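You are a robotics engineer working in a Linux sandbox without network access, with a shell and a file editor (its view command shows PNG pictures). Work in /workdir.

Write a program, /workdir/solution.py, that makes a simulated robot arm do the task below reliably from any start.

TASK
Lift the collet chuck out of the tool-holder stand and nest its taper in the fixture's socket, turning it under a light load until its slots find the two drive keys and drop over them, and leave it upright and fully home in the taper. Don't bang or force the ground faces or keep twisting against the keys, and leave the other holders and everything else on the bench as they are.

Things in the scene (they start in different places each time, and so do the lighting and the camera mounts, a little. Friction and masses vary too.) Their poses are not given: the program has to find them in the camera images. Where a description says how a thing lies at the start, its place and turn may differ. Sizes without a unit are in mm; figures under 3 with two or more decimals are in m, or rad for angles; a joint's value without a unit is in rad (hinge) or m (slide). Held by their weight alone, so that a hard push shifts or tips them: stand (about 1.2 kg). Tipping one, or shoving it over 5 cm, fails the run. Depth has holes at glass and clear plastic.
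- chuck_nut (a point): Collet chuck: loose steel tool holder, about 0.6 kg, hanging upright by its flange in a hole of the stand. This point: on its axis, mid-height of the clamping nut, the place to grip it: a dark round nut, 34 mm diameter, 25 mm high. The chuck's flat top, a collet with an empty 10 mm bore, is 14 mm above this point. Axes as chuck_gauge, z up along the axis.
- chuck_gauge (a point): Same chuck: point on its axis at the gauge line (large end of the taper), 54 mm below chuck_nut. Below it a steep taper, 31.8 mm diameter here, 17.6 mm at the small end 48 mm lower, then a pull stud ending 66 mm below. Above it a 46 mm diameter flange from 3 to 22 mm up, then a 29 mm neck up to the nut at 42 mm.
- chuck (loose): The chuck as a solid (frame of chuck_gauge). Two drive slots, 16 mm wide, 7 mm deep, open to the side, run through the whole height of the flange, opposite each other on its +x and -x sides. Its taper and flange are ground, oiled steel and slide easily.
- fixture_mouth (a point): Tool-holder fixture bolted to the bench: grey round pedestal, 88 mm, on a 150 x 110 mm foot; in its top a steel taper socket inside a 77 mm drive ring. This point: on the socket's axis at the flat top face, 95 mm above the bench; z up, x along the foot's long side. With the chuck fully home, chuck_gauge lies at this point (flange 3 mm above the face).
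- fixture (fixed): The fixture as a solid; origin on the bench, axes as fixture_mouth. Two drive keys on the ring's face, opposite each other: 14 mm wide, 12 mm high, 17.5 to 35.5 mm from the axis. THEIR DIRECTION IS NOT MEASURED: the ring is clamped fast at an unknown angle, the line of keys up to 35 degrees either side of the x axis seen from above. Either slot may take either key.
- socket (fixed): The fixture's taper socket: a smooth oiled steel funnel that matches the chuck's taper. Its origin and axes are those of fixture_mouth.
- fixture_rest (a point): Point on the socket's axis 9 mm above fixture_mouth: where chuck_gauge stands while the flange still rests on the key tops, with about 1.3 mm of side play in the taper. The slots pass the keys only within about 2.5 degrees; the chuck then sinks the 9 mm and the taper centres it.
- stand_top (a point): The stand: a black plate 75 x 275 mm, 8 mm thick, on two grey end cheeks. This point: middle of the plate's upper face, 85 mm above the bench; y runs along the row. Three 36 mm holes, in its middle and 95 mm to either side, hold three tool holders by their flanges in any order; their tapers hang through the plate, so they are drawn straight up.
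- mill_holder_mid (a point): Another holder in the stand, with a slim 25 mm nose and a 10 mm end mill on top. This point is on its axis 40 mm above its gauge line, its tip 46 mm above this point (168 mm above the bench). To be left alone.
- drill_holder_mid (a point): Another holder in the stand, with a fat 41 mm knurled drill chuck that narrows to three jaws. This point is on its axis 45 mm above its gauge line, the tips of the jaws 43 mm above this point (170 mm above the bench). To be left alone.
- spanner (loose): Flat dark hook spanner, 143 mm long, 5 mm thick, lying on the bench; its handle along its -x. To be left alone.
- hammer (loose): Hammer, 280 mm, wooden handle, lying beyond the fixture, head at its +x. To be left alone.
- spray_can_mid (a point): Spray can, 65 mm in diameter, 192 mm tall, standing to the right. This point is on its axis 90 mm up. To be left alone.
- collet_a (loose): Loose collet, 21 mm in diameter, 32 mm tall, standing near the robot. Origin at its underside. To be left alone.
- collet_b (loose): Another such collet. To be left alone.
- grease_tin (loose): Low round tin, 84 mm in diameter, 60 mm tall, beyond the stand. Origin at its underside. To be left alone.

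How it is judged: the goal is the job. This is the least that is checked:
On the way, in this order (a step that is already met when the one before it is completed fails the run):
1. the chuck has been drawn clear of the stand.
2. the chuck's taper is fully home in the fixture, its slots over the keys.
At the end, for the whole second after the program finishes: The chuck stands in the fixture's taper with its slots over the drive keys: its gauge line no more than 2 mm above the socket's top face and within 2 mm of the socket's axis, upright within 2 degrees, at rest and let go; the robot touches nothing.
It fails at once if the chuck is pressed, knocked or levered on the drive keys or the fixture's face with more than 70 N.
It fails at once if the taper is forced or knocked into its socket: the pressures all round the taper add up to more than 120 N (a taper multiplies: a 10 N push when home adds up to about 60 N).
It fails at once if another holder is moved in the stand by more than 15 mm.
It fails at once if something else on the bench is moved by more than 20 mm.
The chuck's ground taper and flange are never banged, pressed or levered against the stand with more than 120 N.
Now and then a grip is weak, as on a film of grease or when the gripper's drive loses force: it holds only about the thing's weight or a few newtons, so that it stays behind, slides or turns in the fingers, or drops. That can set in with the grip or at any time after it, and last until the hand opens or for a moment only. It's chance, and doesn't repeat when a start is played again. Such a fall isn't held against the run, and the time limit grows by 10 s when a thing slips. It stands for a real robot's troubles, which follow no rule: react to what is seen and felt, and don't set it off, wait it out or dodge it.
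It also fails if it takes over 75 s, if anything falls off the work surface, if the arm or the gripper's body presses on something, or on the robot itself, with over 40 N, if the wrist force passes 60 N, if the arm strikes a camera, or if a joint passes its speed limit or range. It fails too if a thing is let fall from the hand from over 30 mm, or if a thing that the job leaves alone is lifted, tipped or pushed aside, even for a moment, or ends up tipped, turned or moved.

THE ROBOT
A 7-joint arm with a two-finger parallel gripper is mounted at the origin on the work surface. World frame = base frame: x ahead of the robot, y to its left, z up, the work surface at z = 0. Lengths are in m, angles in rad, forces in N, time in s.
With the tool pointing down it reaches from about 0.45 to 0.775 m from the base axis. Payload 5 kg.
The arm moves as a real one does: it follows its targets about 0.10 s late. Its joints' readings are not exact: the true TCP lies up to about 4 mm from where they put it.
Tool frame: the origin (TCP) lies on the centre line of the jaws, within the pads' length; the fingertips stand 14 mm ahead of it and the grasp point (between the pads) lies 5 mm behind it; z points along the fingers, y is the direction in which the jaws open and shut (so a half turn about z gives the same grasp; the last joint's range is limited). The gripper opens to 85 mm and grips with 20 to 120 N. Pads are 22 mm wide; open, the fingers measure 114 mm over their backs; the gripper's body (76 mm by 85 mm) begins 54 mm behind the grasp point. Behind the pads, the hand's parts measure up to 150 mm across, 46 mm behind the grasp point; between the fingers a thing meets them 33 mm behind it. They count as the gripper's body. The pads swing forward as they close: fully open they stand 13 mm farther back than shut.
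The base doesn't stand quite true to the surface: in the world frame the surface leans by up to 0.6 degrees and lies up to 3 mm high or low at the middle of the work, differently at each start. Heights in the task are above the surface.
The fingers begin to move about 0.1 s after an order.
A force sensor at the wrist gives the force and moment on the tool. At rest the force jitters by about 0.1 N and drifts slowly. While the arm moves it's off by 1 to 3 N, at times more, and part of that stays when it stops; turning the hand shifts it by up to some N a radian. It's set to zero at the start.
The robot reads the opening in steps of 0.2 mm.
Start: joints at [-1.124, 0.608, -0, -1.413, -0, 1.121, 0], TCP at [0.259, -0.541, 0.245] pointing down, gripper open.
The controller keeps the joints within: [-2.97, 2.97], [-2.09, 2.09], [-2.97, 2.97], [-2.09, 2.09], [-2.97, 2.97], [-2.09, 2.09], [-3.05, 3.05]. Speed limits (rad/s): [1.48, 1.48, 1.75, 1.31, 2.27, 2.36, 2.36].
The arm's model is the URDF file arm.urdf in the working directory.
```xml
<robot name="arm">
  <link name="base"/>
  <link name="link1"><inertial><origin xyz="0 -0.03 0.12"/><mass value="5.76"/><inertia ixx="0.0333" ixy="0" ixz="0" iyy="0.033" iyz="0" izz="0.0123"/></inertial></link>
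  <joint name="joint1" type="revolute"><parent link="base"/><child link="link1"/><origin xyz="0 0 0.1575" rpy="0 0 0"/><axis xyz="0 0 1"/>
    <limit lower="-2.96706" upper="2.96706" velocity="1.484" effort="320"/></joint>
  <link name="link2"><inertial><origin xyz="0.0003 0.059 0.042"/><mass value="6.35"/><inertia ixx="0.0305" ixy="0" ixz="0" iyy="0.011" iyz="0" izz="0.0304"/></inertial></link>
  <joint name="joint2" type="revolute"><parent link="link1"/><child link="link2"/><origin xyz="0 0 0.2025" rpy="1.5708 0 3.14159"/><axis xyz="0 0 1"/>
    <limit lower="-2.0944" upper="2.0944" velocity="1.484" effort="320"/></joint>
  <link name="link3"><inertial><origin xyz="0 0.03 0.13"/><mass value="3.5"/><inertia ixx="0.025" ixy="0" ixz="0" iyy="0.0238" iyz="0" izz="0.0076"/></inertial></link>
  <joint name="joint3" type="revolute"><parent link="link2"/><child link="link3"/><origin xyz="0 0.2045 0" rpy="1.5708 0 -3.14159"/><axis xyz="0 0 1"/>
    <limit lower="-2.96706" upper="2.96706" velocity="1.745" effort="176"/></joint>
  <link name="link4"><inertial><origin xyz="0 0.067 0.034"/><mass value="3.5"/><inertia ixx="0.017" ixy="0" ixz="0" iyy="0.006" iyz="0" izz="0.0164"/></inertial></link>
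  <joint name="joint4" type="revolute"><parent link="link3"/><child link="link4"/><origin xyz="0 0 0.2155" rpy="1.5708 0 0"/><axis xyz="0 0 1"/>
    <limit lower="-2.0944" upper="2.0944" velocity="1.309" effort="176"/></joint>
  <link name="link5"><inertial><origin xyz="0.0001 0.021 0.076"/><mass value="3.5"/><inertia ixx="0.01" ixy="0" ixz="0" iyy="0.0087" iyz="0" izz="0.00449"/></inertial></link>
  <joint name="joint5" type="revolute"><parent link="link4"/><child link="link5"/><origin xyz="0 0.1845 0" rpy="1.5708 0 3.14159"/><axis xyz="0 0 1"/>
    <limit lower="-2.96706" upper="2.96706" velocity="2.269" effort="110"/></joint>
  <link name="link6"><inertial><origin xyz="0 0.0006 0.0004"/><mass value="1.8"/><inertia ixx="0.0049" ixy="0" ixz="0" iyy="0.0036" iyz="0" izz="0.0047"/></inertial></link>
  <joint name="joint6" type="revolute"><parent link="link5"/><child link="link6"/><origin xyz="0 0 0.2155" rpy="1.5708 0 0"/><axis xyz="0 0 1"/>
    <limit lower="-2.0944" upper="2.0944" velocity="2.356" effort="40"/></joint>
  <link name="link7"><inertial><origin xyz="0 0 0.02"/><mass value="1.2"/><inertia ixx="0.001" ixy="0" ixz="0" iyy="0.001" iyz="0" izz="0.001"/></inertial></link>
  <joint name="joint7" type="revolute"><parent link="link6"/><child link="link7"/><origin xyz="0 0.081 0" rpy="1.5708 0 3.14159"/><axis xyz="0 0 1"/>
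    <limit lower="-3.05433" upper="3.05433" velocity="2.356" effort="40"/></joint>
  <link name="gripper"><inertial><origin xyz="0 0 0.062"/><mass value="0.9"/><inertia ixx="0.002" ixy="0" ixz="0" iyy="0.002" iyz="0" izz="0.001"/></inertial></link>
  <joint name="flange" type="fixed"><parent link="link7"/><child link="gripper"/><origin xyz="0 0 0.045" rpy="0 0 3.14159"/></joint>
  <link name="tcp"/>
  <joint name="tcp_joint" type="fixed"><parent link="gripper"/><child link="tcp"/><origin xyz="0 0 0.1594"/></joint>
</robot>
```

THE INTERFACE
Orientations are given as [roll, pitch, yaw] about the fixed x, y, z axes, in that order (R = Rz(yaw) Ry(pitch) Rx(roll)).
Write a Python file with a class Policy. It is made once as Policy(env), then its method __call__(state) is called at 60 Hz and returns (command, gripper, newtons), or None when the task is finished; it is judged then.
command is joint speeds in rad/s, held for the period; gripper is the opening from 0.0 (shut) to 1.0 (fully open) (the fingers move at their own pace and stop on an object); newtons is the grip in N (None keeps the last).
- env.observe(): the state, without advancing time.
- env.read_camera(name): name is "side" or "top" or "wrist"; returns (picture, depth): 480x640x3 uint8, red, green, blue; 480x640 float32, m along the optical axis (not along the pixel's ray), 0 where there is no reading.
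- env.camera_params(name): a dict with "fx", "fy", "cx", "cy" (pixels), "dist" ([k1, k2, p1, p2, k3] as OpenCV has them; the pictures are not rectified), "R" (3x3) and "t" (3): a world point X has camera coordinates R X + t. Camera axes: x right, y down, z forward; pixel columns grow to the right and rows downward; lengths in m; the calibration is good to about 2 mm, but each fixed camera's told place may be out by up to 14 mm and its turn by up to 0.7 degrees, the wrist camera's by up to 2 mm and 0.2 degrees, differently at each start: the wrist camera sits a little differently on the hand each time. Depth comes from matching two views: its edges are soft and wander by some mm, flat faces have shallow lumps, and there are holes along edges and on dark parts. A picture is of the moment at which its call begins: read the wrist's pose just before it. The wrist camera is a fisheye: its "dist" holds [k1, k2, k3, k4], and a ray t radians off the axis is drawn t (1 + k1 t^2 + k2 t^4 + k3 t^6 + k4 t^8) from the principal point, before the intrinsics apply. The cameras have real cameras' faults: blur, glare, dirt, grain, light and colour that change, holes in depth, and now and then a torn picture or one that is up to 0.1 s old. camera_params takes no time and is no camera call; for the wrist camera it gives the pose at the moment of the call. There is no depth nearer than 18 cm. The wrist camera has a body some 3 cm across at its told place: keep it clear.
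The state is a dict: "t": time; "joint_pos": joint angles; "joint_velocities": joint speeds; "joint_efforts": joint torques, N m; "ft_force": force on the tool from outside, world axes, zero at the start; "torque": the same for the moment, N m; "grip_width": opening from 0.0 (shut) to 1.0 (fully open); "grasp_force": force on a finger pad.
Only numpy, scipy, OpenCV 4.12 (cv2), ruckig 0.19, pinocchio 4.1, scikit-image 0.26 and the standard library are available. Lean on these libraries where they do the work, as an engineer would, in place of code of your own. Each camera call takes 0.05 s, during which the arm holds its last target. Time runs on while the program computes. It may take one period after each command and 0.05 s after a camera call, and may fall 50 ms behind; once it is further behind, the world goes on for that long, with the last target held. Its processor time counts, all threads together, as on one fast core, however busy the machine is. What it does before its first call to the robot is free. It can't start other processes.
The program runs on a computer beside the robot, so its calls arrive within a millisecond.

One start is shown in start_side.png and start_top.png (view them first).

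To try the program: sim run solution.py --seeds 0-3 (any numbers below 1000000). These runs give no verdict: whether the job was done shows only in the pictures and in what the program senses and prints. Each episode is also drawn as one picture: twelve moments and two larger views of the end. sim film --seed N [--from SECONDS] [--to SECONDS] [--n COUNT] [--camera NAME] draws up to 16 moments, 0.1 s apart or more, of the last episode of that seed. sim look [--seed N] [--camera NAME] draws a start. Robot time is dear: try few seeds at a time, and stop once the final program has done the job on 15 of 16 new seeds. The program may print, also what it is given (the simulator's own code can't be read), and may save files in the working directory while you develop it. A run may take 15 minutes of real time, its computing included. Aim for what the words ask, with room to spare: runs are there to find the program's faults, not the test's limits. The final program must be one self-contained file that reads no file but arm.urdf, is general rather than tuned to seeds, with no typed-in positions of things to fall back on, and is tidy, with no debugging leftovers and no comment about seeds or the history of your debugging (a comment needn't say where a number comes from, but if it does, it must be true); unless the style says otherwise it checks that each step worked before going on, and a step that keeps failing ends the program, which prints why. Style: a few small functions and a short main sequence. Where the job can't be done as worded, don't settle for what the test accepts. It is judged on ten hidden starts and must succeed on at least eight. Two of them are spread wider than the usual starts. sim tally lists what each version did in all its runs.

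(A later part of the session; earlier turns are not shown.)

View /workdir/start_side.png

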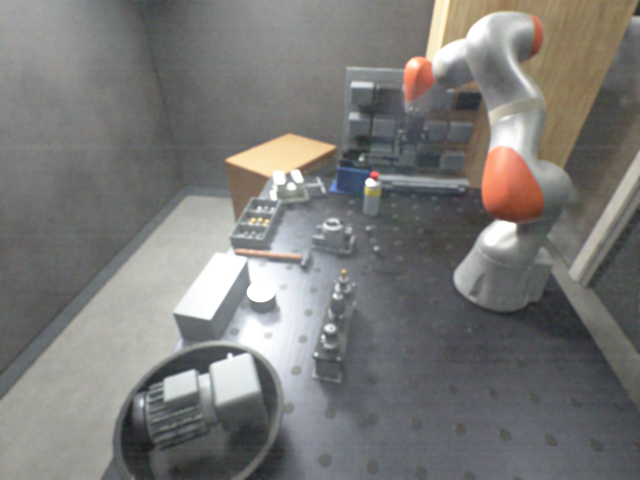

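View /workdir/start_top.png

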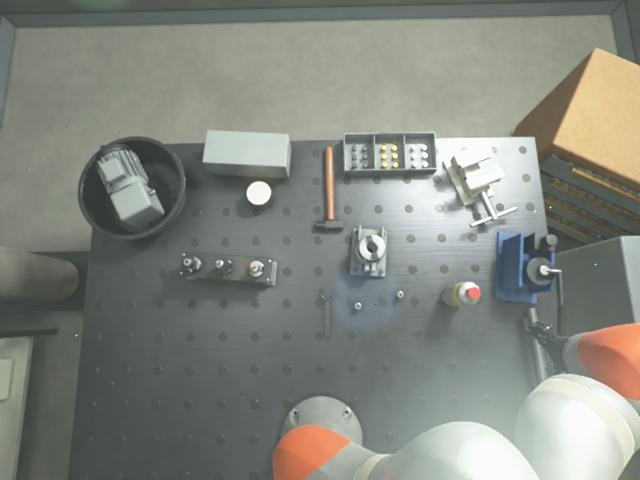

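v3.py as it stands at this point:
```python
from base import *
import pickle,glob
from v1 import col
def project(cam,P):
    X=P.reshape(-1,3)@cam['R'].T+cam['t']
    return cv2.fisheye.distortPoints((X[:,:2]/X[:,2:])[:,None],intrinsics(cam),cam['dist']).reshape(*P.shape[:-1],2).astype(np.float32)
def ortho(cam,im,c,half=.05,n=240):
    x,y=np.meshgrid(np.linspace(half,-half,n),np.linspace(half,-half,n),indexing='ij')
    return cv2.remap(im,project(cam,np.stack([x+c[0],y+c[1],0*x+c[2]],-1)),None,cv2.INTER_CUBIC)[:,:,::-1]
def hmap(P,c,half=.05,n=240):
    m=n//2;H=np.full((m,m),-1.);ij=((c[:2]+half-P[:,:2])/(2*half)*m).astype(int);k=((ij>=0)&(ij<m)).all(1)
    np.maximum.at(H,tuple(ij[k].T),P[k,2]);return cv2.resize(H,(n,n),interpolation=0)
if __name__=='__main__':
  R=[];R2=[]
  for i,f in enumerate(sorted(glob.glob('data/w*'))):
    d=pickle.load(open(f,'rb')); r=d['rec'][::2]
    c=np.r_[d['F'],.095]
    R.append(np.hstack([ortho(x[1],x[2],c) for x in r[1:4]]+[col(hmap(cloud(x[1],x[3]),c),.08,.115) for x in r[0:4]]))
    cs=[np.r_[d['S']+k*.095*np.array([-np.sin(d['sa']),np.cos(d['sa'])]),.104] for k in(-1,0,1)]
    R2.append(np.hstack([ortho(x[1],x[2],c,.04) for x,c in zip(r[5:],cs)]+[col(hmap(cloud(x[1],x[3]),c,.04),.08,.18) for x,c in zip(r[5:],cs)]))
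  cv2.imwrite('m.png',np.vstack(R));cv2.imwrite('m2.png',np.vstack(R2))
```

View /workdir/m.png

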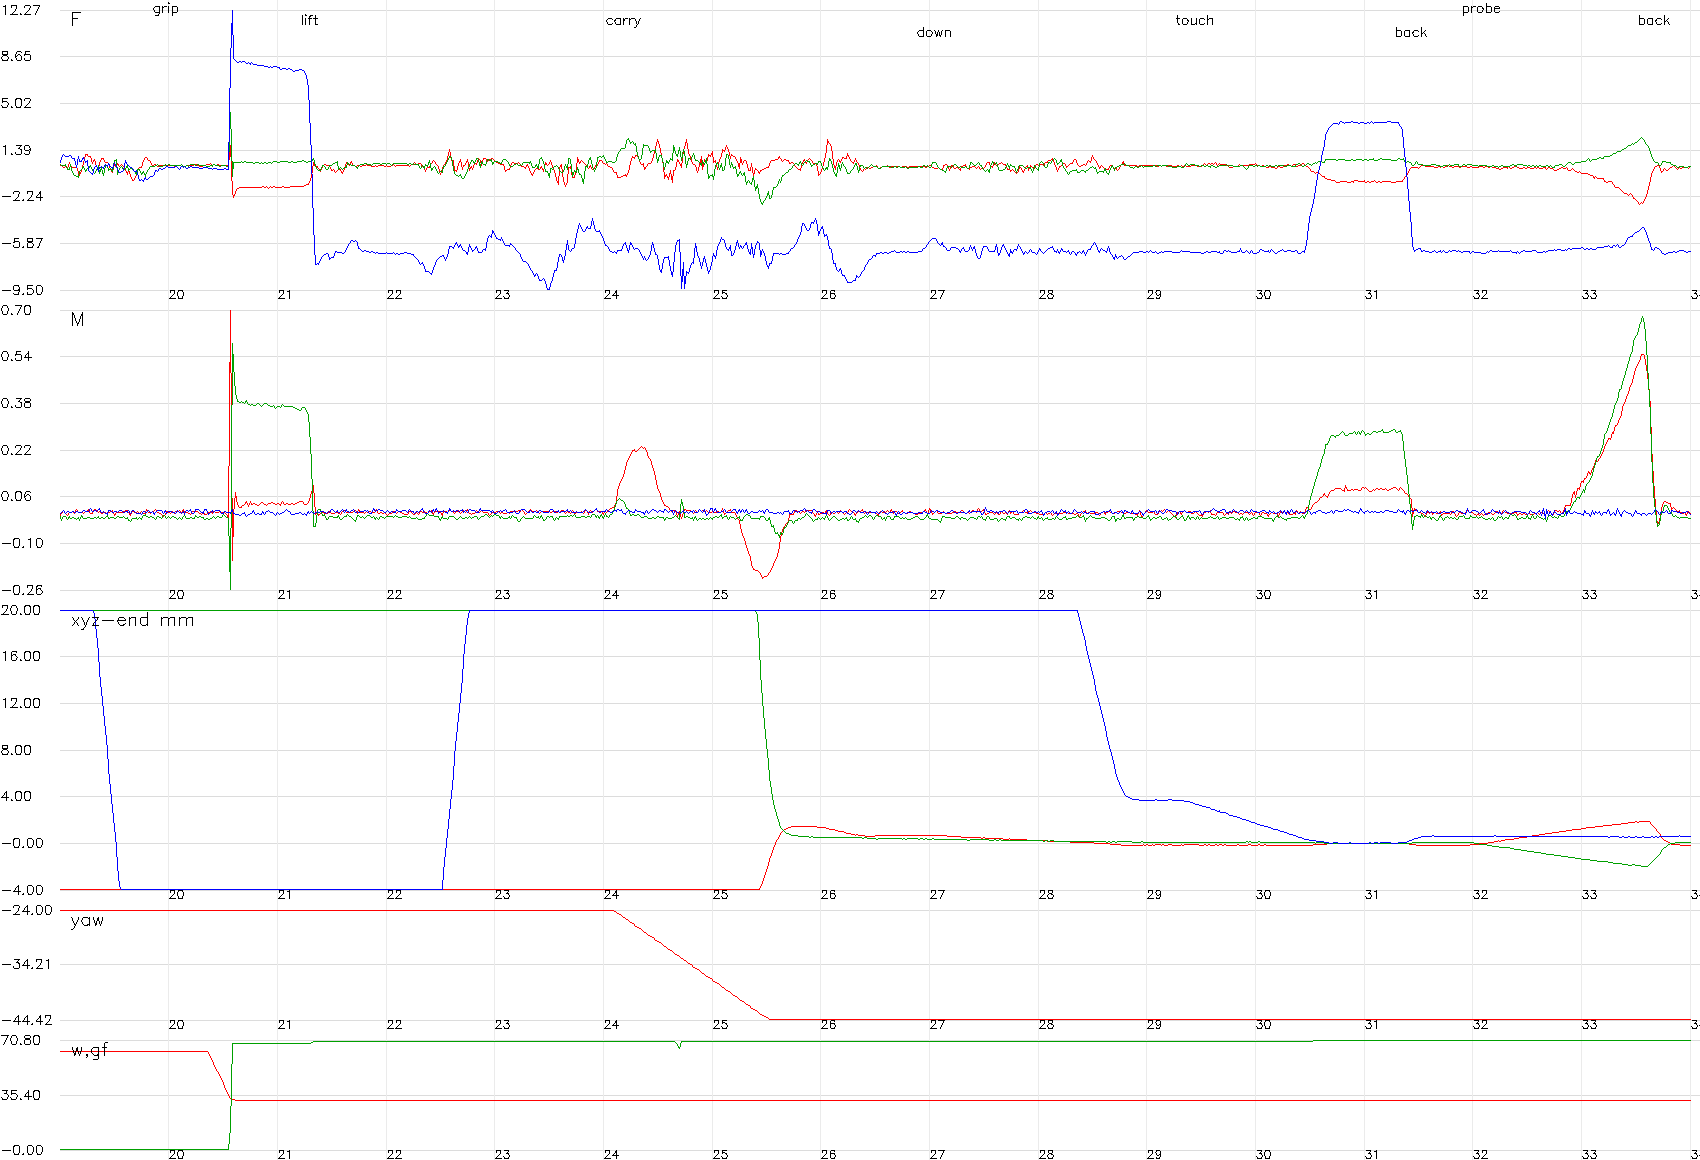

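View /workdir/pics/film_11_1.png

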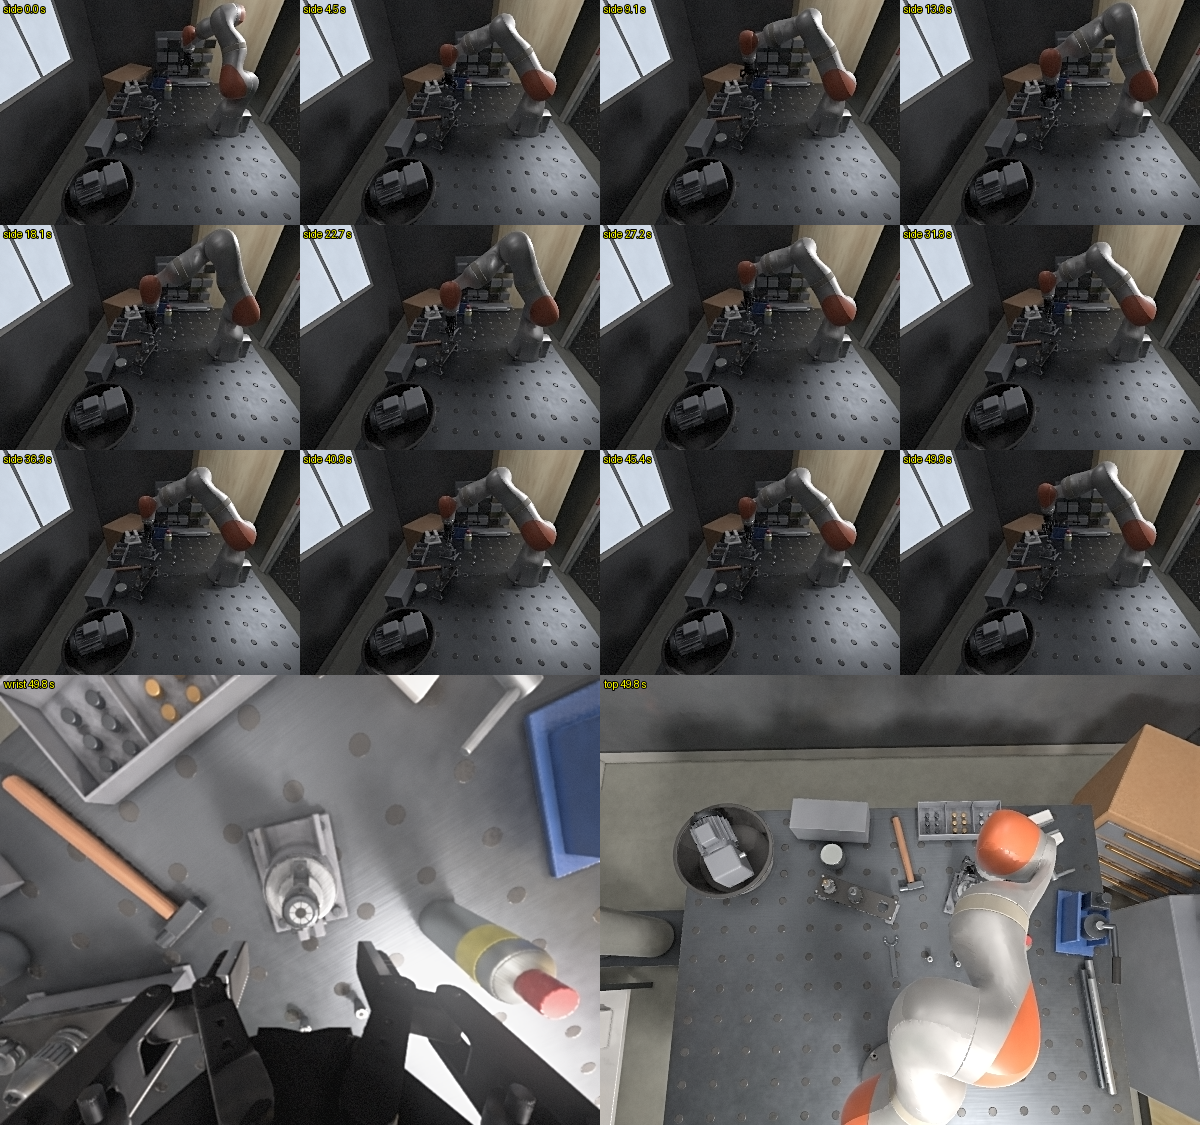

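```bash
cd /workdir; cat > v4.py <<'E'
from exp1 import *
from v3 import ortho,hmap,col
R=[]
for f in ['data/e1799221102026.pkl','data/e1799221104672.pkl','data/e1799221097650.pkl']:
    REC,_=pickle.load(open(f,'rb'));row=[];row2=[]
    for r in REC:
        if r[0] in 'CE':
            P=cloud(r[1],r[3]);c=top(P,np.r_[r[5][:2],r[5][2]-(.065 if r[0]=='C' else .075)])[0]
            row.append(ortho(r[1],r[2],c-[0,0,.0447],.035,220));row2.append(col(hmap(P,c,.035,220)-c[2],-.075,0.005))
    R.append(np.hstack(row+row2))
cv2.imwrite('m.png',np.vstack(R))
E
python3 v4.py
```

View /workdir/m.png

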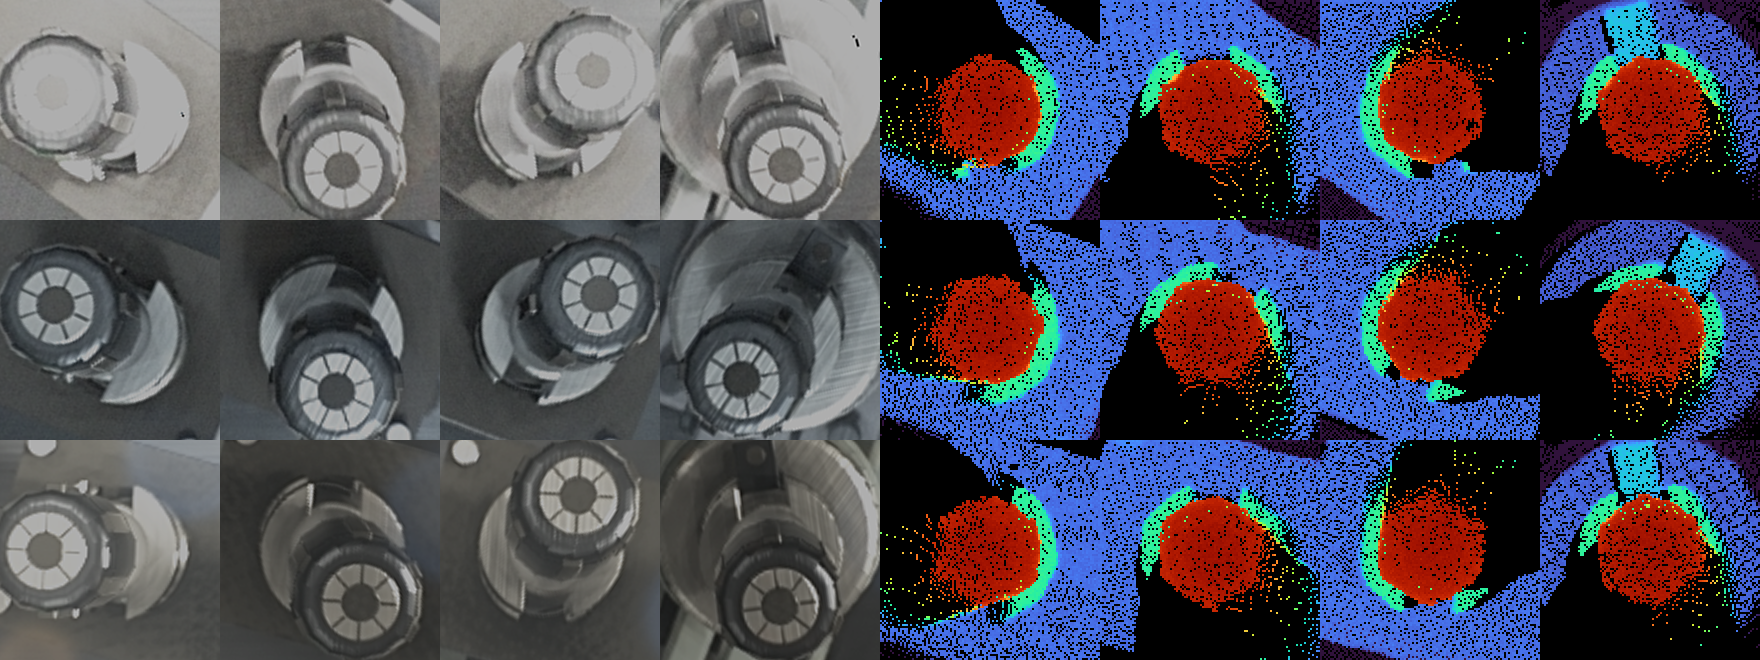

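```bash
cd /workdir; cat > solution.py <<'E'
"""Move the collet chuck from its stand into the fixture's taper, slots over the drive keys.

The top camera finds the stand and the fixture roughly, the wrist camera measures them, and
the last centimetres are done by feel. Motions are generators that yield one command a period.
A hand pose is [x, y, z, yaw, tilt about x, tilt about y]; with no tilt the hand points down.
"""
from collections import namedtuple

import cv2
import numpy as np
import pinocchio as pin
from ruckig import InputParameter, Ruckig, Synchronization, Trajectory
from scipy import ndimage

cv2.setNumThreads(1)

DT = 1 / 60
JOINT_LIMITS = np.array([2.97, 2.09, 2.97, 2.09, 2.97, 2.09, 3.05]) - 0.03
SPEED_LIMITS = np.array([1.48, 1.48, 1.75, 1.31, 2.27, 2.36, 2.36]) * 0.8
AREA = np.array([[0.25, -0.55], [0.95, 0.60]])  # part of the bench that is searched
CELL = 0.004                                    # grid of its height map

FACE_HEIGHT, KEY_HEIGHT, KEY_REST = 0.095, 0.012, 0.009
HOLE_PITCH, GAUGE_IN_STAND = 0.095, 0.082
TOP, FLANGE_TOP, GRIP = 0.0667, 0.022, 0.050    # above the gauge line: nut's top, flange, TCP

TRAVEL_HEIGHT, TRAVEL_REACH = 0.31, 0.75        # the hanging chuck clears the other holders
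OPEN, GRIP_FORCE = 0.75, 80.0
LOAD = 6.0                                      # on keys and taper: about the chuck's weight
LEAD, TURN_RATE = np.radians(9), np.radians(5)  # the search for the keys starts LEAD early
ATTEMPTS = 4

Site = namedtuple("Site", "point up angle")     # gauge point, axis, line of the slots or keys


class Failure(Exception):
    """The job can't go on."""


class Setback(Exception):
    """This attempt went wrong; another may work."""


# ---------------------------------------------------------------- the arm

def rotation(pose):
    return pin.exp3(np.r_[pose[4:], 0]) @ pin.rpy.rpyToMatrix(np.pi, 0, pose[3])


def bearing(point):
    return np.arctan2(point[1], point[0])


def nearest_half_turn(angle, to):
    return to + (angle - to + np.pi / 2) % np.pi - np.pi / 2


def above(site, height, turn=0.0):
    """Hand pose that holds the chuck's gauge line `height` above the site."""
    point = site.point + site.up * (GRIP + height)
    return np.r_[point, site.angle + turn, -site.up[1], site.up[0]]


class Arm:
    def __init__(self, env):
        self.env, self.state = env, env.observe()
        self.model = pin.buildModelFromUrdf("arm.urdf")
        self.data, self.tcp = self.model.createData(), self.model.getFrameId("tcp")
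        self.q = np.array(self.state["joint_pos"])
        hand = self.hand(self.q)
        self.pose = np.r_[hand.translation, bearing(hand.rotation[:, 0]), 0, 0]
        self.opening = 1.0

    def hand(self, q):
        pin.framesForwardKinematics(self.model, self.data, q)
        return self.data.oMf[self.tcp].copy()

    def solve(self, pose, q):
        """Joints for a pose close to that of q, with the elbow kept up."""
        for _ in range(2):
            hand = self.hand(q)
            error = np.r_[pose[:3] - hand.translation, pin.log3(rotation(pose) @ hand.rotation.T)]
            J = pin.computeFrameJacobian(self.model, self.data, q, self.tcp, pin.LOCAL_WORLD_ALIGNED)
            elbow = q * [0, 0, -0.05, 0, 0, 0, 0]
            q = q + elbow + J.T @ np.linalg.solve(J @ J.T + 1e-5 * np.eye(6), error - J @ elbow)
        return np.clip(q, -JOINT_LIMITS, JOINT_LIMITS)

    def step(self, pose):
        self.pose = np.array(pose)
        speed = (self.solve(self.pose, self.q) - self.q) / DT
        speed /= max(1, np.max(np.abs(speed) / SPEED_LIMITS))
        self.q = self.q + speed * DT
        self.state = yield speed, self.opening, GRIP_FORCE

    def wait(self, seconds):
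        for _ in range(round(seconds / DT)):
            yield from self.step(self.pose)

    def move(self, goal, speed=0.35, guard=25.0):
        """Go in a straight line; stop if the wrist force changes by more than `guard`."""
        ends, path = InputParameter(6), Trajectory(6)
        ends.current_position, ends.target_position = list(self.pose), list(goal)
        ends.max_velocity = [speed, speed, speed, 1.7, 0.8, 0.8]
        ends.max_acceleration = [1.0, 1.0, 0.6, 5.0, 2.0, 2.0]
        ends.max_jerk = [6.0, 6.0, 4.0, 30.0, 12.0, 12.0]
        ends.synchronization = Synchronization.Phase
        Ruckig(6).calculate(ends, path)
        start = self.state["ft_force"]
        for t in np.arange(DT, path.duration + DT, DT):
            yield from self.step(path.at_time(min(t, path.duration))[0])
            if np.linalg.norm(self.state["ft_force"] - start) > guard:
                raise Setback("the hand met something on its way")
        if np.linalg.norm(self.hand(self.q).translation - goal[:3]) > 0.005:
            raise Failure(f"{np.round(goal[:3], 3)} is out of reach")

    def travel(self, goal, height=TRAVEL_HEIGHT):
        """Go up, across and down to the goal."""
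        for pose in (self.pose.copy(), np.array(goal)):
            pose[:2] *= min(1, TRAVEL_REACH / np.hypot(*pose[:2]))
            pose[2] = max(pose[2], height)
            yield from self.move(pose)
        yield from self.move(goal)

    def grip(self, opening):
        self.opening = opening
        yield from self.wait(0.6)

    def holds(self):
        return 0.3 < self.state["grip_width"] < 0.45

    def wrench(self):
        return np.r_[self.state["ft_force"], self.state["torque"]]

    def wrench_at_rest(self):
        yield from self.wait(0.2)
        samples = []
        for _ in range(8):
            yield from self.step(self.pose)
            samples.append(self.wrench())
        return np.mean(samples, axis=0)

    def look(self):
        """Points seen by the wrist camera once the arm has settled."""
        yield from self.wait(0.35)
        return read_points(self.env, "wrist")


# ---------------------------------------------------------------- seeing

def read_points(env, name):
    cam = env.camera_params(name)
    depth = env.read_camera(name)[1]
    v, u = np.nonzero(depth > 0)
    K = np.array([[cam["fx"], 0, cam["cx"]], [0, cam["fy"], cam["cy"]], [0, 0, 1]])
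    undistort = cv2.fisheye.undistortPoints if name == "wrist" else cv2.undistortPoints
    rays = undistort(np.c_[u, v].astype(float)[:, None], K, cam["dist"])[:, 0]
    return (np.c_[rays, np.ones(len(rays))] * depth[v, u, None] - cam["t"]) @ cam["R"]


def around(points, centre, outer, inner=0.0):
    radius = np.hypot(*(points[:, :2] - centre[:2]).T)
    return points[(radius >= inner) & (radius < outer)]


def level(points, z, band):
    return points[np.abs(points[:, 2] - z) < band]


def bench_plane(points):
    """[a, b, c] of the bench, z = a x + b y + c."""
    points = level(points, 0, 0.04)[::5]
    A, z = np.c_[points[:, :2], np.ones(len(points))], points[:, 2]
    plane = np.array([0, 0, np.median(z)])
    for band in (0.015, 0.006, 0.003):
        close = np.abs(z - A @ plane) < band
        plane = np.linalg.lstsq(A[close], z[close], rcond=None)[0]
    return plane


def bench_normal(views):
    return np.r_[-np.mean([bench_plane(points)[:2] for points in views], axis=0), 1]


def height_map(points):
    points = points[np.all((points[:, :2] > AREA[0]) & (points[:, :2] < AREA[1]), axis=1)]
    heights = points[:, 2] - np.c_[points[:, :2], np.ones(len(points))] @ bench_plane(points)
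    grid = np.full(np.ceil((AREA[1] - AREA[0]) / CELL).astype(int) + 1, -1, np.float32)
    np.maximum.at(grid, tuple(((points[:, :2] - AREA[0]) / CELL).astype(int).T), heights)
    seen = ndimage.distance_transform_edt(grid == -1, return_distances=False, return_indices=True)
    return grid[tuple(seen)]


def stand_shape(x, y):
    heights = np.where((abs(x) < 0.0375) & (abs(y) < 0.1375), 0.085, 0)
    heights[np.hypot(x, np.minimum(abs(y), abs(abs(y) - HOLE_PITCH))) < 0.018] = 0.135
    return heights, (abs(x) < 0.06) & (abs(y) < 0.16)


def fixture_shape(x, y):
    radius = np.hypot(x, y)
    heights = np.where((abs(x) < 0.075) & (abs(y) < 0.055), 0.025, 0)
    heights[radius < 0.044] = FACE_HEIGHT
    heights[radius < 0.012] = 0.06
    return heights, radius < 0.085


def match(grid, shape, size):
    """Where a shape fits the height map best: (rms misfit, place, turn)."""
    n = round(size / CELL)
    x, y = np.mgrid[-n:n + 1, -n:n + 1] * CELL
    grid, fits = np.pad(grid, n, mode="edge"), []
    for turn in np.radians(np.arange(-90, 90, 4)):
        c, s = np.cos(turn), np.sin(turn)
        heights, mask = (a.astype(np.float32) for a in shape(c * x + s * y, c * y - s * x))
        cost, _, cell, _ = cv2.minMaxLoc(cv2.matchTemplate(grid, heights, cv2.TM_SQDIFF, mask=mask))
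        fits.append((np.sqrt(cost / mask.sum()), AREA[0] + (np.array(cell[::-1]) + 0.5) * CELL, turn))
    return min(fits, key=lambda fit: fit[0])


def survey(env):
    """Rough places of the stand's three holes and of the fixture."""
    for _ in range(3):
        grid = height_map(np.vstack([read_points(env, "top") for _ in range(2)]))
        stand_misfit, stand, turn = match(grid, stand_shape, 0.17)
        fixture_misfit, fixture, _ = match(grid, fixture_shape, 0.09)
        if stand_misfit < 0.035 and fixture_misfit < 0.025:
            return stand + np.outer([-1, 0, 1], [-np.sin(turn), np.cos(turn)]) * HOLE_PITCH, fixture
    raise Failure("the top camera doesn't show the stand and the fixture")


def find_keys(points, near):
    """[x, y, z] of the socket's mouth and the direction of the keys, or None."""
    points = around(points, near, 0.065)
    ring = level(points, FACE_HEIGHT, 0.012)
    if len(ring) < 2000:
        return None
    face = np.median(ring[:, 2])
    keys = around(level(points, face + KEY_HEIGHT, 0.003), ring.mean(axis=0), 0.045)[:, :2]
    if len(keys) < 400:
        return None
    spread = keys - keys.mean(axis=0)
    side = spread @ np.linalg.svd(spread, full_matrices=False)[2][0] > 0
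    a, b = keys[side].mean(axis=0), keys[~side].mean(axis=0)
    if abs(np.linalg.norm(a - b) - 0.053) > 0.004:
        return None
    return np.r_[(a + b) / 2, face, bearing(a - b)]


def find_top(points, near):
    """Centre of the chuck's flat top, or None if the holder there has no such top."""
    centre = np.array(near)
    for radius, band in ((0.04, 0.010), (0.025, 0.003), (0.022, 0.002)):
        disc = level(around(points, centre, radius), centre[2], band)
        if len(disc) < 300:
            return None
        centre = np.r_[disc[:, :2].mean(axis=0), np.median(disc[:, 2])]
    middle = around(disc, centre, 0.012)
    return centre if len(middle) > 0.3 * len(disc) else None


def slot_direction(views, tops):
    """Direction of the 16 mm wide strip through the axis that holds the least of the flange."""
    flange = np.vstack([level(around(points, top, 0.024, 0.018) - top, FLANGE_TOP - TOP, 0.002)
                        for points, top in zip(views, tops)])
    angles = np.radians(np.arange(180))
    across = np.abs(flange[:, :2] @ [-np.sin(angles), np.cos(angles)])
    return angles[np.argmin(np.clip(0.010 - across, 0, 0.004).sum(axis=0))]


def collet_picture(arm):
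    """Grey picture of the place between the fingers where the held chuck's collet shows."""
    cam, hand = arm.env.camera_params("wrist"), arm.hand(arm.q)
    x, y, z = cam["R"] @ hand.act(np.array([0, 0, GRIP - TOP])) + cam["t"]
    centre = cam["cx"] + cam["fx"] * np.arctan(x / z), cam["cy"] + cam["fy"] * np.arctan(y / z)
    grey = cv2.cvtColor(arm.env.read_camera("wrist")[0], cv2.COLOR_RGB2GRAY)
    return cv2.getRectSubPix(grey, (161, 161), centre)


def collet_shift(before, after):
    """Pixels by which the collet moved between two such pictures."""
    scores = cv2.matchTemplate(after, before[50:-50, 50:-50], cv2.TM_CCOEFF_NORMED)
    return np.linalg.norm(np.subtract(cv2.minMaxLoc(scores)[3], 50))


# ---------------------------------------------------------------- the steps

def orbit(arm, place, height, find, what):
    """Three views, a third of a turn apart: the camera's mounting error cancels in their mean."""
    views, finds = [], []
    way = 1 if arm.pose[3] < bearing(place) else -1
    for turn in way * np.radians([-120, 0, 120]):
        pose = np.r_[place[:2], height, bearing(place) + turn, 0, 0]
        far = np.linalg.norm(pose[:2] - arm.pose[:2]) > 0.15
        yield from (arm.travel(pose, 0.26) if far else arm.move(pose))
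        for _ in range(3):
            points = yield from arm.look()
            found = find(points, place)
            if found is not None:
                break
        else:
            raise Failure(f"the wrist camera doesn't show {what}")
        views.append(points)
        finds.append(found)
    return views, np.array(finds)


def measure_socket(arm, place):
    views, finds = yield from orbit(arm, place, FACE_HEIGHT + 0.085, find_keys, "the drive keys")
    keys = np.median(nearest_half_turn(finds[:, 3], finds[0, 3]))
    return Site(finds[:, :3].mean(axis=0), bench_normal(views), nearest_half_turn(keys, bearing(place)))


def measure_chuck(arm, top):
    views, tops = yield from orbit(arm, top, top[2] + 0.07, find_top, "the chuck's top")
    up, slots = bench_normal(views), slot_direction(views, tops)
    return Site(tops.mean(axis=0) - TOP * up, up, nearest_half_turn(slots, bearing(top)))


def find_in_stand(arm, holes):
    """Top of the chuck if it hangs in the stand, else None."""
    yaw = nearest_half_turn(bearing(holes[2] - holes[0]) + np.pi / 2, bearing(holes[1]))
    yield from arm.travel(np.r_[holes[1], 0.26, yaw, 0, 0], 0.26)
    for _ in range(3):
        points = yield from arm.look()
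        plane = bench_plane(points)
        for hole in holes:
            top = find_top(points, np.r_[hole, plane @ np.r_[hole, 1] + GAUGE_IN_STAND + TOP])
            if top is not None:
                return top
    return None


def pick(arm, chuck, lift):
    """Grip the nut and draw the chuck straight up; set it down again if the grip doesn't hold."""
    arm.opening = OPEN
    yield from arm.move(above(chuck, 0.05))
    yield from arm.move(above(chuck, 0), 0.08, guard=10)
    empty = yield from arm.wrench_at_rest()
    yield from arm.grip(0)
    if not arm.holds():
        raise Setback("the fingers didn't close on the nut")
    gripped = collet_picture(arm)
    for height, speed in ((0.008, 0.03), (lift, 0.10)):
        yield from arm.move(above(chuck, height), speed)
        weight = (empty - (yield from arm.wrench_at_rest()))[2]
        slid = min(collet_shift(gripped, collet_picture(arm)) for _ in range(2))
        print("DBG pick", weight, slid)
        if not arm.holds():
            raise Setback("the chuck slipped out of the fingers")
        if weight < 3 or slid > 4:
            yield from lower(arm, chuck, (yield from arm.wrench_at_rest()), 0)
            raise Setback("the chuck slid in the fingers")


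def comply(arm, site, zero, descent=None, turn=None):
    """One period of pressing along the axis with LOAD and giving way to side force and twist."""
    felt = arm.wrench() - zero
    if not arm.holds():
        raise Setback("the chuck slipped out of the fingers")
    sideways = 0.001 * (felt[:2] - np.clip(felt[:2], -1, 1))
    if descent is None:
        descent = 0.0005 * (LOAD - felt[2])
    if turn is None:
        turn = 0.3 * (felt[5] - np.clip(felt[5], -0.03, 0.03))
    velocity = np.r_[np.r_[np.clip(sideways, -0.01, 0.01), 0] - descent * site.up, turn, 0, 0]
    yield from arm.step(arm.pose + velocity * DT)
    return arm.wrench() - zero


def gauge_height(arm, site):
    return arm.pose[2] - site.point[2] - GRIP


def lower(arm, site, zero, expected):
    """Lower the chuck until something carries it, slowly near the expected height."""
    while (height := gauge_height(arm, site)) > -0.003:
        felt = yield from comply(arm, site, zero, 0.010 if height > expected + 0.003 else 0.003)
        if felt[2] > LOAD / 2:
            return


def settle(arm, socket, zero):
    """Let the chuck sink until it has carried LOAD for a moment."""
    carried = 0
    for _ in range(round(6 / DT)):
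        felt = yield from comply(arm, socket, zero)
        carried = carried + DT if felt[2] > 0.8 * LOAD else 0
        if carried > 0.3 or gauge_height(arm, socket) < -0.004:
            return


def turn_to_keys(arm, socket, zero):
    """Turn the chuck on the key tops until it begins to drop or a key stops it."""
    rest = gauge_height(arm, socket)
    while arm.pose[3] < socket.angle + LEAD:
        felt = yield from comply(arm, socket, zero, turn=TURN_RATE)
        if rest - gauge_height(arm, socket) > 0.0013 or abs(felt[5]) > 0.15:
            return
    raise Setback("the slots weren't felt to find the keys")


def nest(arm, socket):
    yield from arm.move(above(socket, 0.040, -LEAD), 0.08, guard=10)
    zero = yield from arm.wrench_at_rest()
    yield from lower(arm, socket, zero, KEY_REST)
    yield from settle(arm, socket, zero)
    print("DBG rest", gauge_height(arm, socket), arm.state["t"])
    if gauge_height(arm, socket) > KEY_REST / 2:
        yield from turn_to_keys(arm, socket, zero)
        print("DBG turned", np.degrees(arm.pose[3] - socket.angle))
        yield from settle(arm, socket, zero)
    print("DBG home", gauge_height(arm, socket), (arm.wrench() - zero).round(2))


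def let_go(arm):
    yield from arm.grip(OPEN)
    yield from arm.move(np.r_[arm.pose[:2], max(arm.pose[2], 0.245), arm.pose[3:]], 0.15)


def find_in_socket(arm, socket):
    """Top of the chuck if it stands in the fixture, else None, and whether it is home."""
    yield from arm.travel(np.r_[socket.point[:2], 0.245, socket.angle, 0, 0], 0.245)
    for _ in range(3):
        points = yield from arm.look()
        top = find_top(points, socket.point + [0, 0, TOP + KEY_REST / 2])
        face = level(around(points, socket.point, 0.036, 0.026), socket.point[2], 0.005)
        if top is not None and len(face):
            gap = top[2] - np.median(face[:, 2]) - TOP
            print("DBG gap", gap)
            return top, gap < 0.002
    return None, False


def job(arm):
    holes, fixture = survey(arm.env)
    socket = yield from measure_socket(arm, fixture)
    top = None
    for _ in range(ATTEMPTS):
        in_stand = top is None
        if in_stand:
            top = yield from find_in_stand(arm, holes)
        if top is None:
            raise Failure("the chuck is neither in the stand nor in the fixture")
        chuck = yield from measure_chuck(arm, top)
        try:
            yield from pick(arm, chuck, 0.055 if in_stand else 0.020)
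            if in_stand:
                yield from arm.move(above(chuck, 0.085), 0.15)
                yield from arm.travel(above(socket, 0.11, -LEAD))
            yield from nest(arm, socket)
        except Setback as why:
            print(f"{arm.state['t']:.1f} s: {why}")
        yield from let_go(arm)
        top, home = yield from find_in_socket(arm, socket)
        if home:
            print("The chuck is home in the fixture.")
            return
    raise Failure(f"the chuck isn't home after {ATTEMPTS} attempts")


class Policy:
    def __init__(self, env):
        self.job, self.started = job(Arm(env)), False

    def __call__(self, state):
        try:
            command = self.job.send(state if self.started else None)
        except StopIteration:
            return None
        except (Failure, Setback) as why:
            print(f"Stopped: {why}.")
            return None
        self.started = True
        return command
E
cat > hooks.py <<'E'

import pickle, time, sys
_P = Policy
class _Env:
    def __init__(s, env, rec): s.e, s.rec = env, rec
    def observe(s): return s.e.observe()
    def camera_params(s, n): return s.e.camera_params(n)
    def read_camera(s, n):
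        cam = s.e.camera_params(n); r = s.e.read_camera(n)
        s.rec.append((n, cam, r[0], r[1], s.t)); return r
class Policy(_P):
    def __init__(s, env):
        s.rec, s.log = [], []; s.w = _Env(env, s.rec); s.w.t = 0
        super().__init__(s.w)
    def __call__(s, state):
        s.w.t = state['t']; g = s.job; names = []; arm = g.gi_frame.f_locals['arm']
        while g is not None: names.append(g.gi_code.co_name); g = g.gi_yieldfrom
        s.log.append(('/'.join(n for n in names[1:3] if n not in ('step','comply')), state, arm.pose.copy()))
        try: r = super().__call__(state)
        except Exception:
            import traceback; print(traceback.format_exc()); r = None
        if r is None:
            f = f'data/r{int(time.time()*1000)%10**8}.pkl'; print(f); pickle.dump((s.rec, s.log), open(f, 'wb'))
        return r
E
cat > t2.py <<'E'
from solution import *
import pickle,glob
class E:
    def __init__(s,cam,d): s.c,s.d=cam,d
    def camera_params(s,n): return s.c
    def read_camera(s,n): return None,s.d
if __name__=='__main__':
  for f in ['data/e1799221102026.pkl','data/e1799221104672.pkl','data/e1799221097650.pkl']:
    REC,_=pickle.load(open(f,'rb'))
    V=[(read_points(E(r[1],r[3]),'wrist'),r[5]) for r in REC if r[0]=='C']
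    tops=[find_top(P,p[:3]-[0,0,.065]) for P,p in V];print(np.degrees(slot_direction([v[0] for v in V],tops)))
    print([find_keys(read_points(E(r[1],r[3]),'wrist'),r[5]).round(4) for r in REC if r[0]=='F'])
  for f in sorted(glob.glob('data/w*')):
    d=pickle.load(open(f,'rb'));holes,F=survey(type('A',(),dict(camera_params=lambda s,n:d['top'][0],read_camera=lambda s,n:d['top'][1:]))())
    for r in d['rec']:
      if r[0]=='S':
        P=read_points(E(r[1],r[3]),'wrist');pl=bench_plane(P);print([find_top(P,np.r_[h,pl@np.r_[h,1]+.1487]) for h in holes])
E
python3 t2.py
```

```text
5.0
[array([ 0.5862, -0.1358,  0.0985,  0.2354]), array([ 0.5882, -0.1392,  0.098 , -2.9065]), array([ 0.5903, -0.1354,  0.098 ,  0.241 ])]
154.0
[array([ 0.5988, -0.249 ,  0.0952, -0.5658]), array([ 0.5994, -0.2497,  0.0947,  2.5748]), array([ 0.5995, -0.2484,  0.0947, -0.5648])]
178.0
[array([ 0.5797, -0.1284,  0.0934,  0.1545]), array([ 0.5803, -0.132 ,  0.0929, -2.9868]), array([ 0.5834, -0.1294,  0.093 ,  0.1547])]
[None, array([0.46091299, 0.08298779, 0.14638319]), array([0.45135166, 0.16781844, 0.15036345])]
[None, array([0.46093707, 0.08286309, 0.14655869]), None]
[array([0.59313238, 0.09163556, 0.15426402]), None, array([0.69507376, 0.23749847, 0.15873724])]
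[array([0.59292057, 0.09122781, 0.15450369]), None, array([0.6954266 , 0.23785118, 0.15901797])]
[None, None, array([0.59430561, 0.31803027, 0.14951493])]
[None, None, array([0.593815  , 0.31792577, 0.14965325])]
[array([0.55787452, 0.03721051, 0.14952232]), None, array([0.6238641 , 0.21034444, 0.13691676])]
[array([0.55777238, 0.03768197, 0.14947736]), None, array([0.62414619, 0.21028613, 0.13685169])]
```

```bash
cd /workdir; cat > t3.py <<'E'
from t2 import *
def feat(points,near):
    centre = np.array(near)
    for radius, band in ((0.04, 0.010), (0.025, 0.003), (0.022, 0.002)):
        disc = level(around(points, centre, radius), centre[2], band)
        if len(disc) < 30: return None
        centre = np.r_[disc[:, :2].mean(axis=0), np.median(disc[:, 2])]
    A=around(points,centre,.013)
    return len(disc),round((centre[2]-near[2])*1e3,1),round(float(np.mean(abs(A[:,2]-centre[2])<.002)),2),round(float(np.mean(A[:,2]-centre[2]>.003)),2),len(A)
for f in sorted(glob.glob('data/w*')):
    d=pickle.load(open(f,'rb'));holes,F=survey(type('A',(),dict(camera_params=lambda s,n:d['top'][0],read_camera=lambda s,n:d['top'][1:]))())
    for r in d['rec']:
      if r[0]=='S':
        P=read_points(E(r[1],r[3]),'wrist');pl=bench_plane(P);print([feat(P,np.r_[h,pl@np.r_[h,1]+.1487]) for h in holes])
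for f in ['data/e1799221102026.pkl','data/e1799221104672.pkl','data/e1799221097650.pkl']:
    REC,_=pickle.load(open(f,'rb'))
    for r in REC:
        P=read_points(E(r[1],r[3]),'wrist')
        if r[0]=='S':
            pl=bench_plane(P);a=r[5][3];print([feat(P,np.r_[h,pl@np.r_[h,1]+.1487]) for h in r[5][:2]+np.outer([-1,0,1],[-np.sin(a),np.cos(a)])*.095])
        if r[0] in 'CE': print(' ',feat(P,r[5][:3]-[0,0,.07]))
E
python3 t3.py | sed 's/np.float64//g'
```

```text
[(71, (-7.9), 0.1, 0.25, 1324), (1697, (0.4), 0.96, 0.0, 1249), (317, (4.2), 0.1, 0.52, 1889)]
[(35, (-5.8), 0.03, 0.24, 1272), (1644, (0.6), 0.96, 0.0, 1248), (298, (3.8), 0.1, 0.48, 1961)]
[(1364, (-0.3), 0.87, 0.0, 1174), (143, (-10.3), 0.48, 0.28, 833), (358, (3.6), 0.11, 0.55, 1784)]
[(1425, (-0.1), 0.9, 0.0, 1153), (194, (-10.5), 0.5, 0.29, 833), (356, (3.9), 0.11, 0.54, 1764)]
[(378, (-10.2), 0.27, 0.22, 1541), (430, (4.9), 0.01, 0.98, 1407), (1545, (0.6), 0.93, 0.0, 1129)]
[(434, (-10.3), 0.29, 0.21, 1525), (418, (5.0), 0.02, 0.97, 1416), (1620, (0.8), 0.96, 0.0, 1134)]
[(1264, (0.9), 0.94, 0.0, 1065), (402, (5.5), 0.04, 0.93, 1423), (514, (-10.4), 0.35, 0.28, 1396)]
[(1265, (0.9), 0.92, 0.0, 1107), (435, (5.7), 0.04, 0.94, 1403), (468, (-10.5), 0.33, 0.29, 1388)]
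[(1510, (-0.1), 0.77, 0.0, 1463), (50, (-3.2), 0.03, 0.21, 1724), (418, (2.7), 0.09, 0.39, 2885)]
  (2804, (4.5), 0.96, 0.0, 2015)
  (2730, (4.0), 0.94, 0.0, 2058)
  (2757, (4.0), 0.96, 0.0, 2016)
  (2546, (-5.0), 0.97, 0.0, 1864)
[(1447, (0.6), 0.78, 0.0, 1410), (442, (4.8), 0.1, 0.66, 2119), (572, (-10.4), 0.32, 0.26, 1845)]
  (2820, (4.6), 0.95, 0.0, 2045)
  (2765, (4.1), 0.93, 0.0, 2062)
  (2777, (4.1), 0.93, 0.0, 2063)
  (2471, (-8.5), 0.94, 0.0, 1850)
[(52, (-5.0), 0.03, 0.21, 1913), (373, (3.7), 0.09, 0.46, 2565), (1623, (0.7), 0.83, 0.0, 1363)]
  (2745, (5.7), 0.96, 0.0, 1993)
  (2829, (5.2), 0.93, 0.0, 2103)
  (2859, (5.2), 0.94, 0.0, 2106)
  (2417, (-11.3), 0.97, 0.0, 1749)
```

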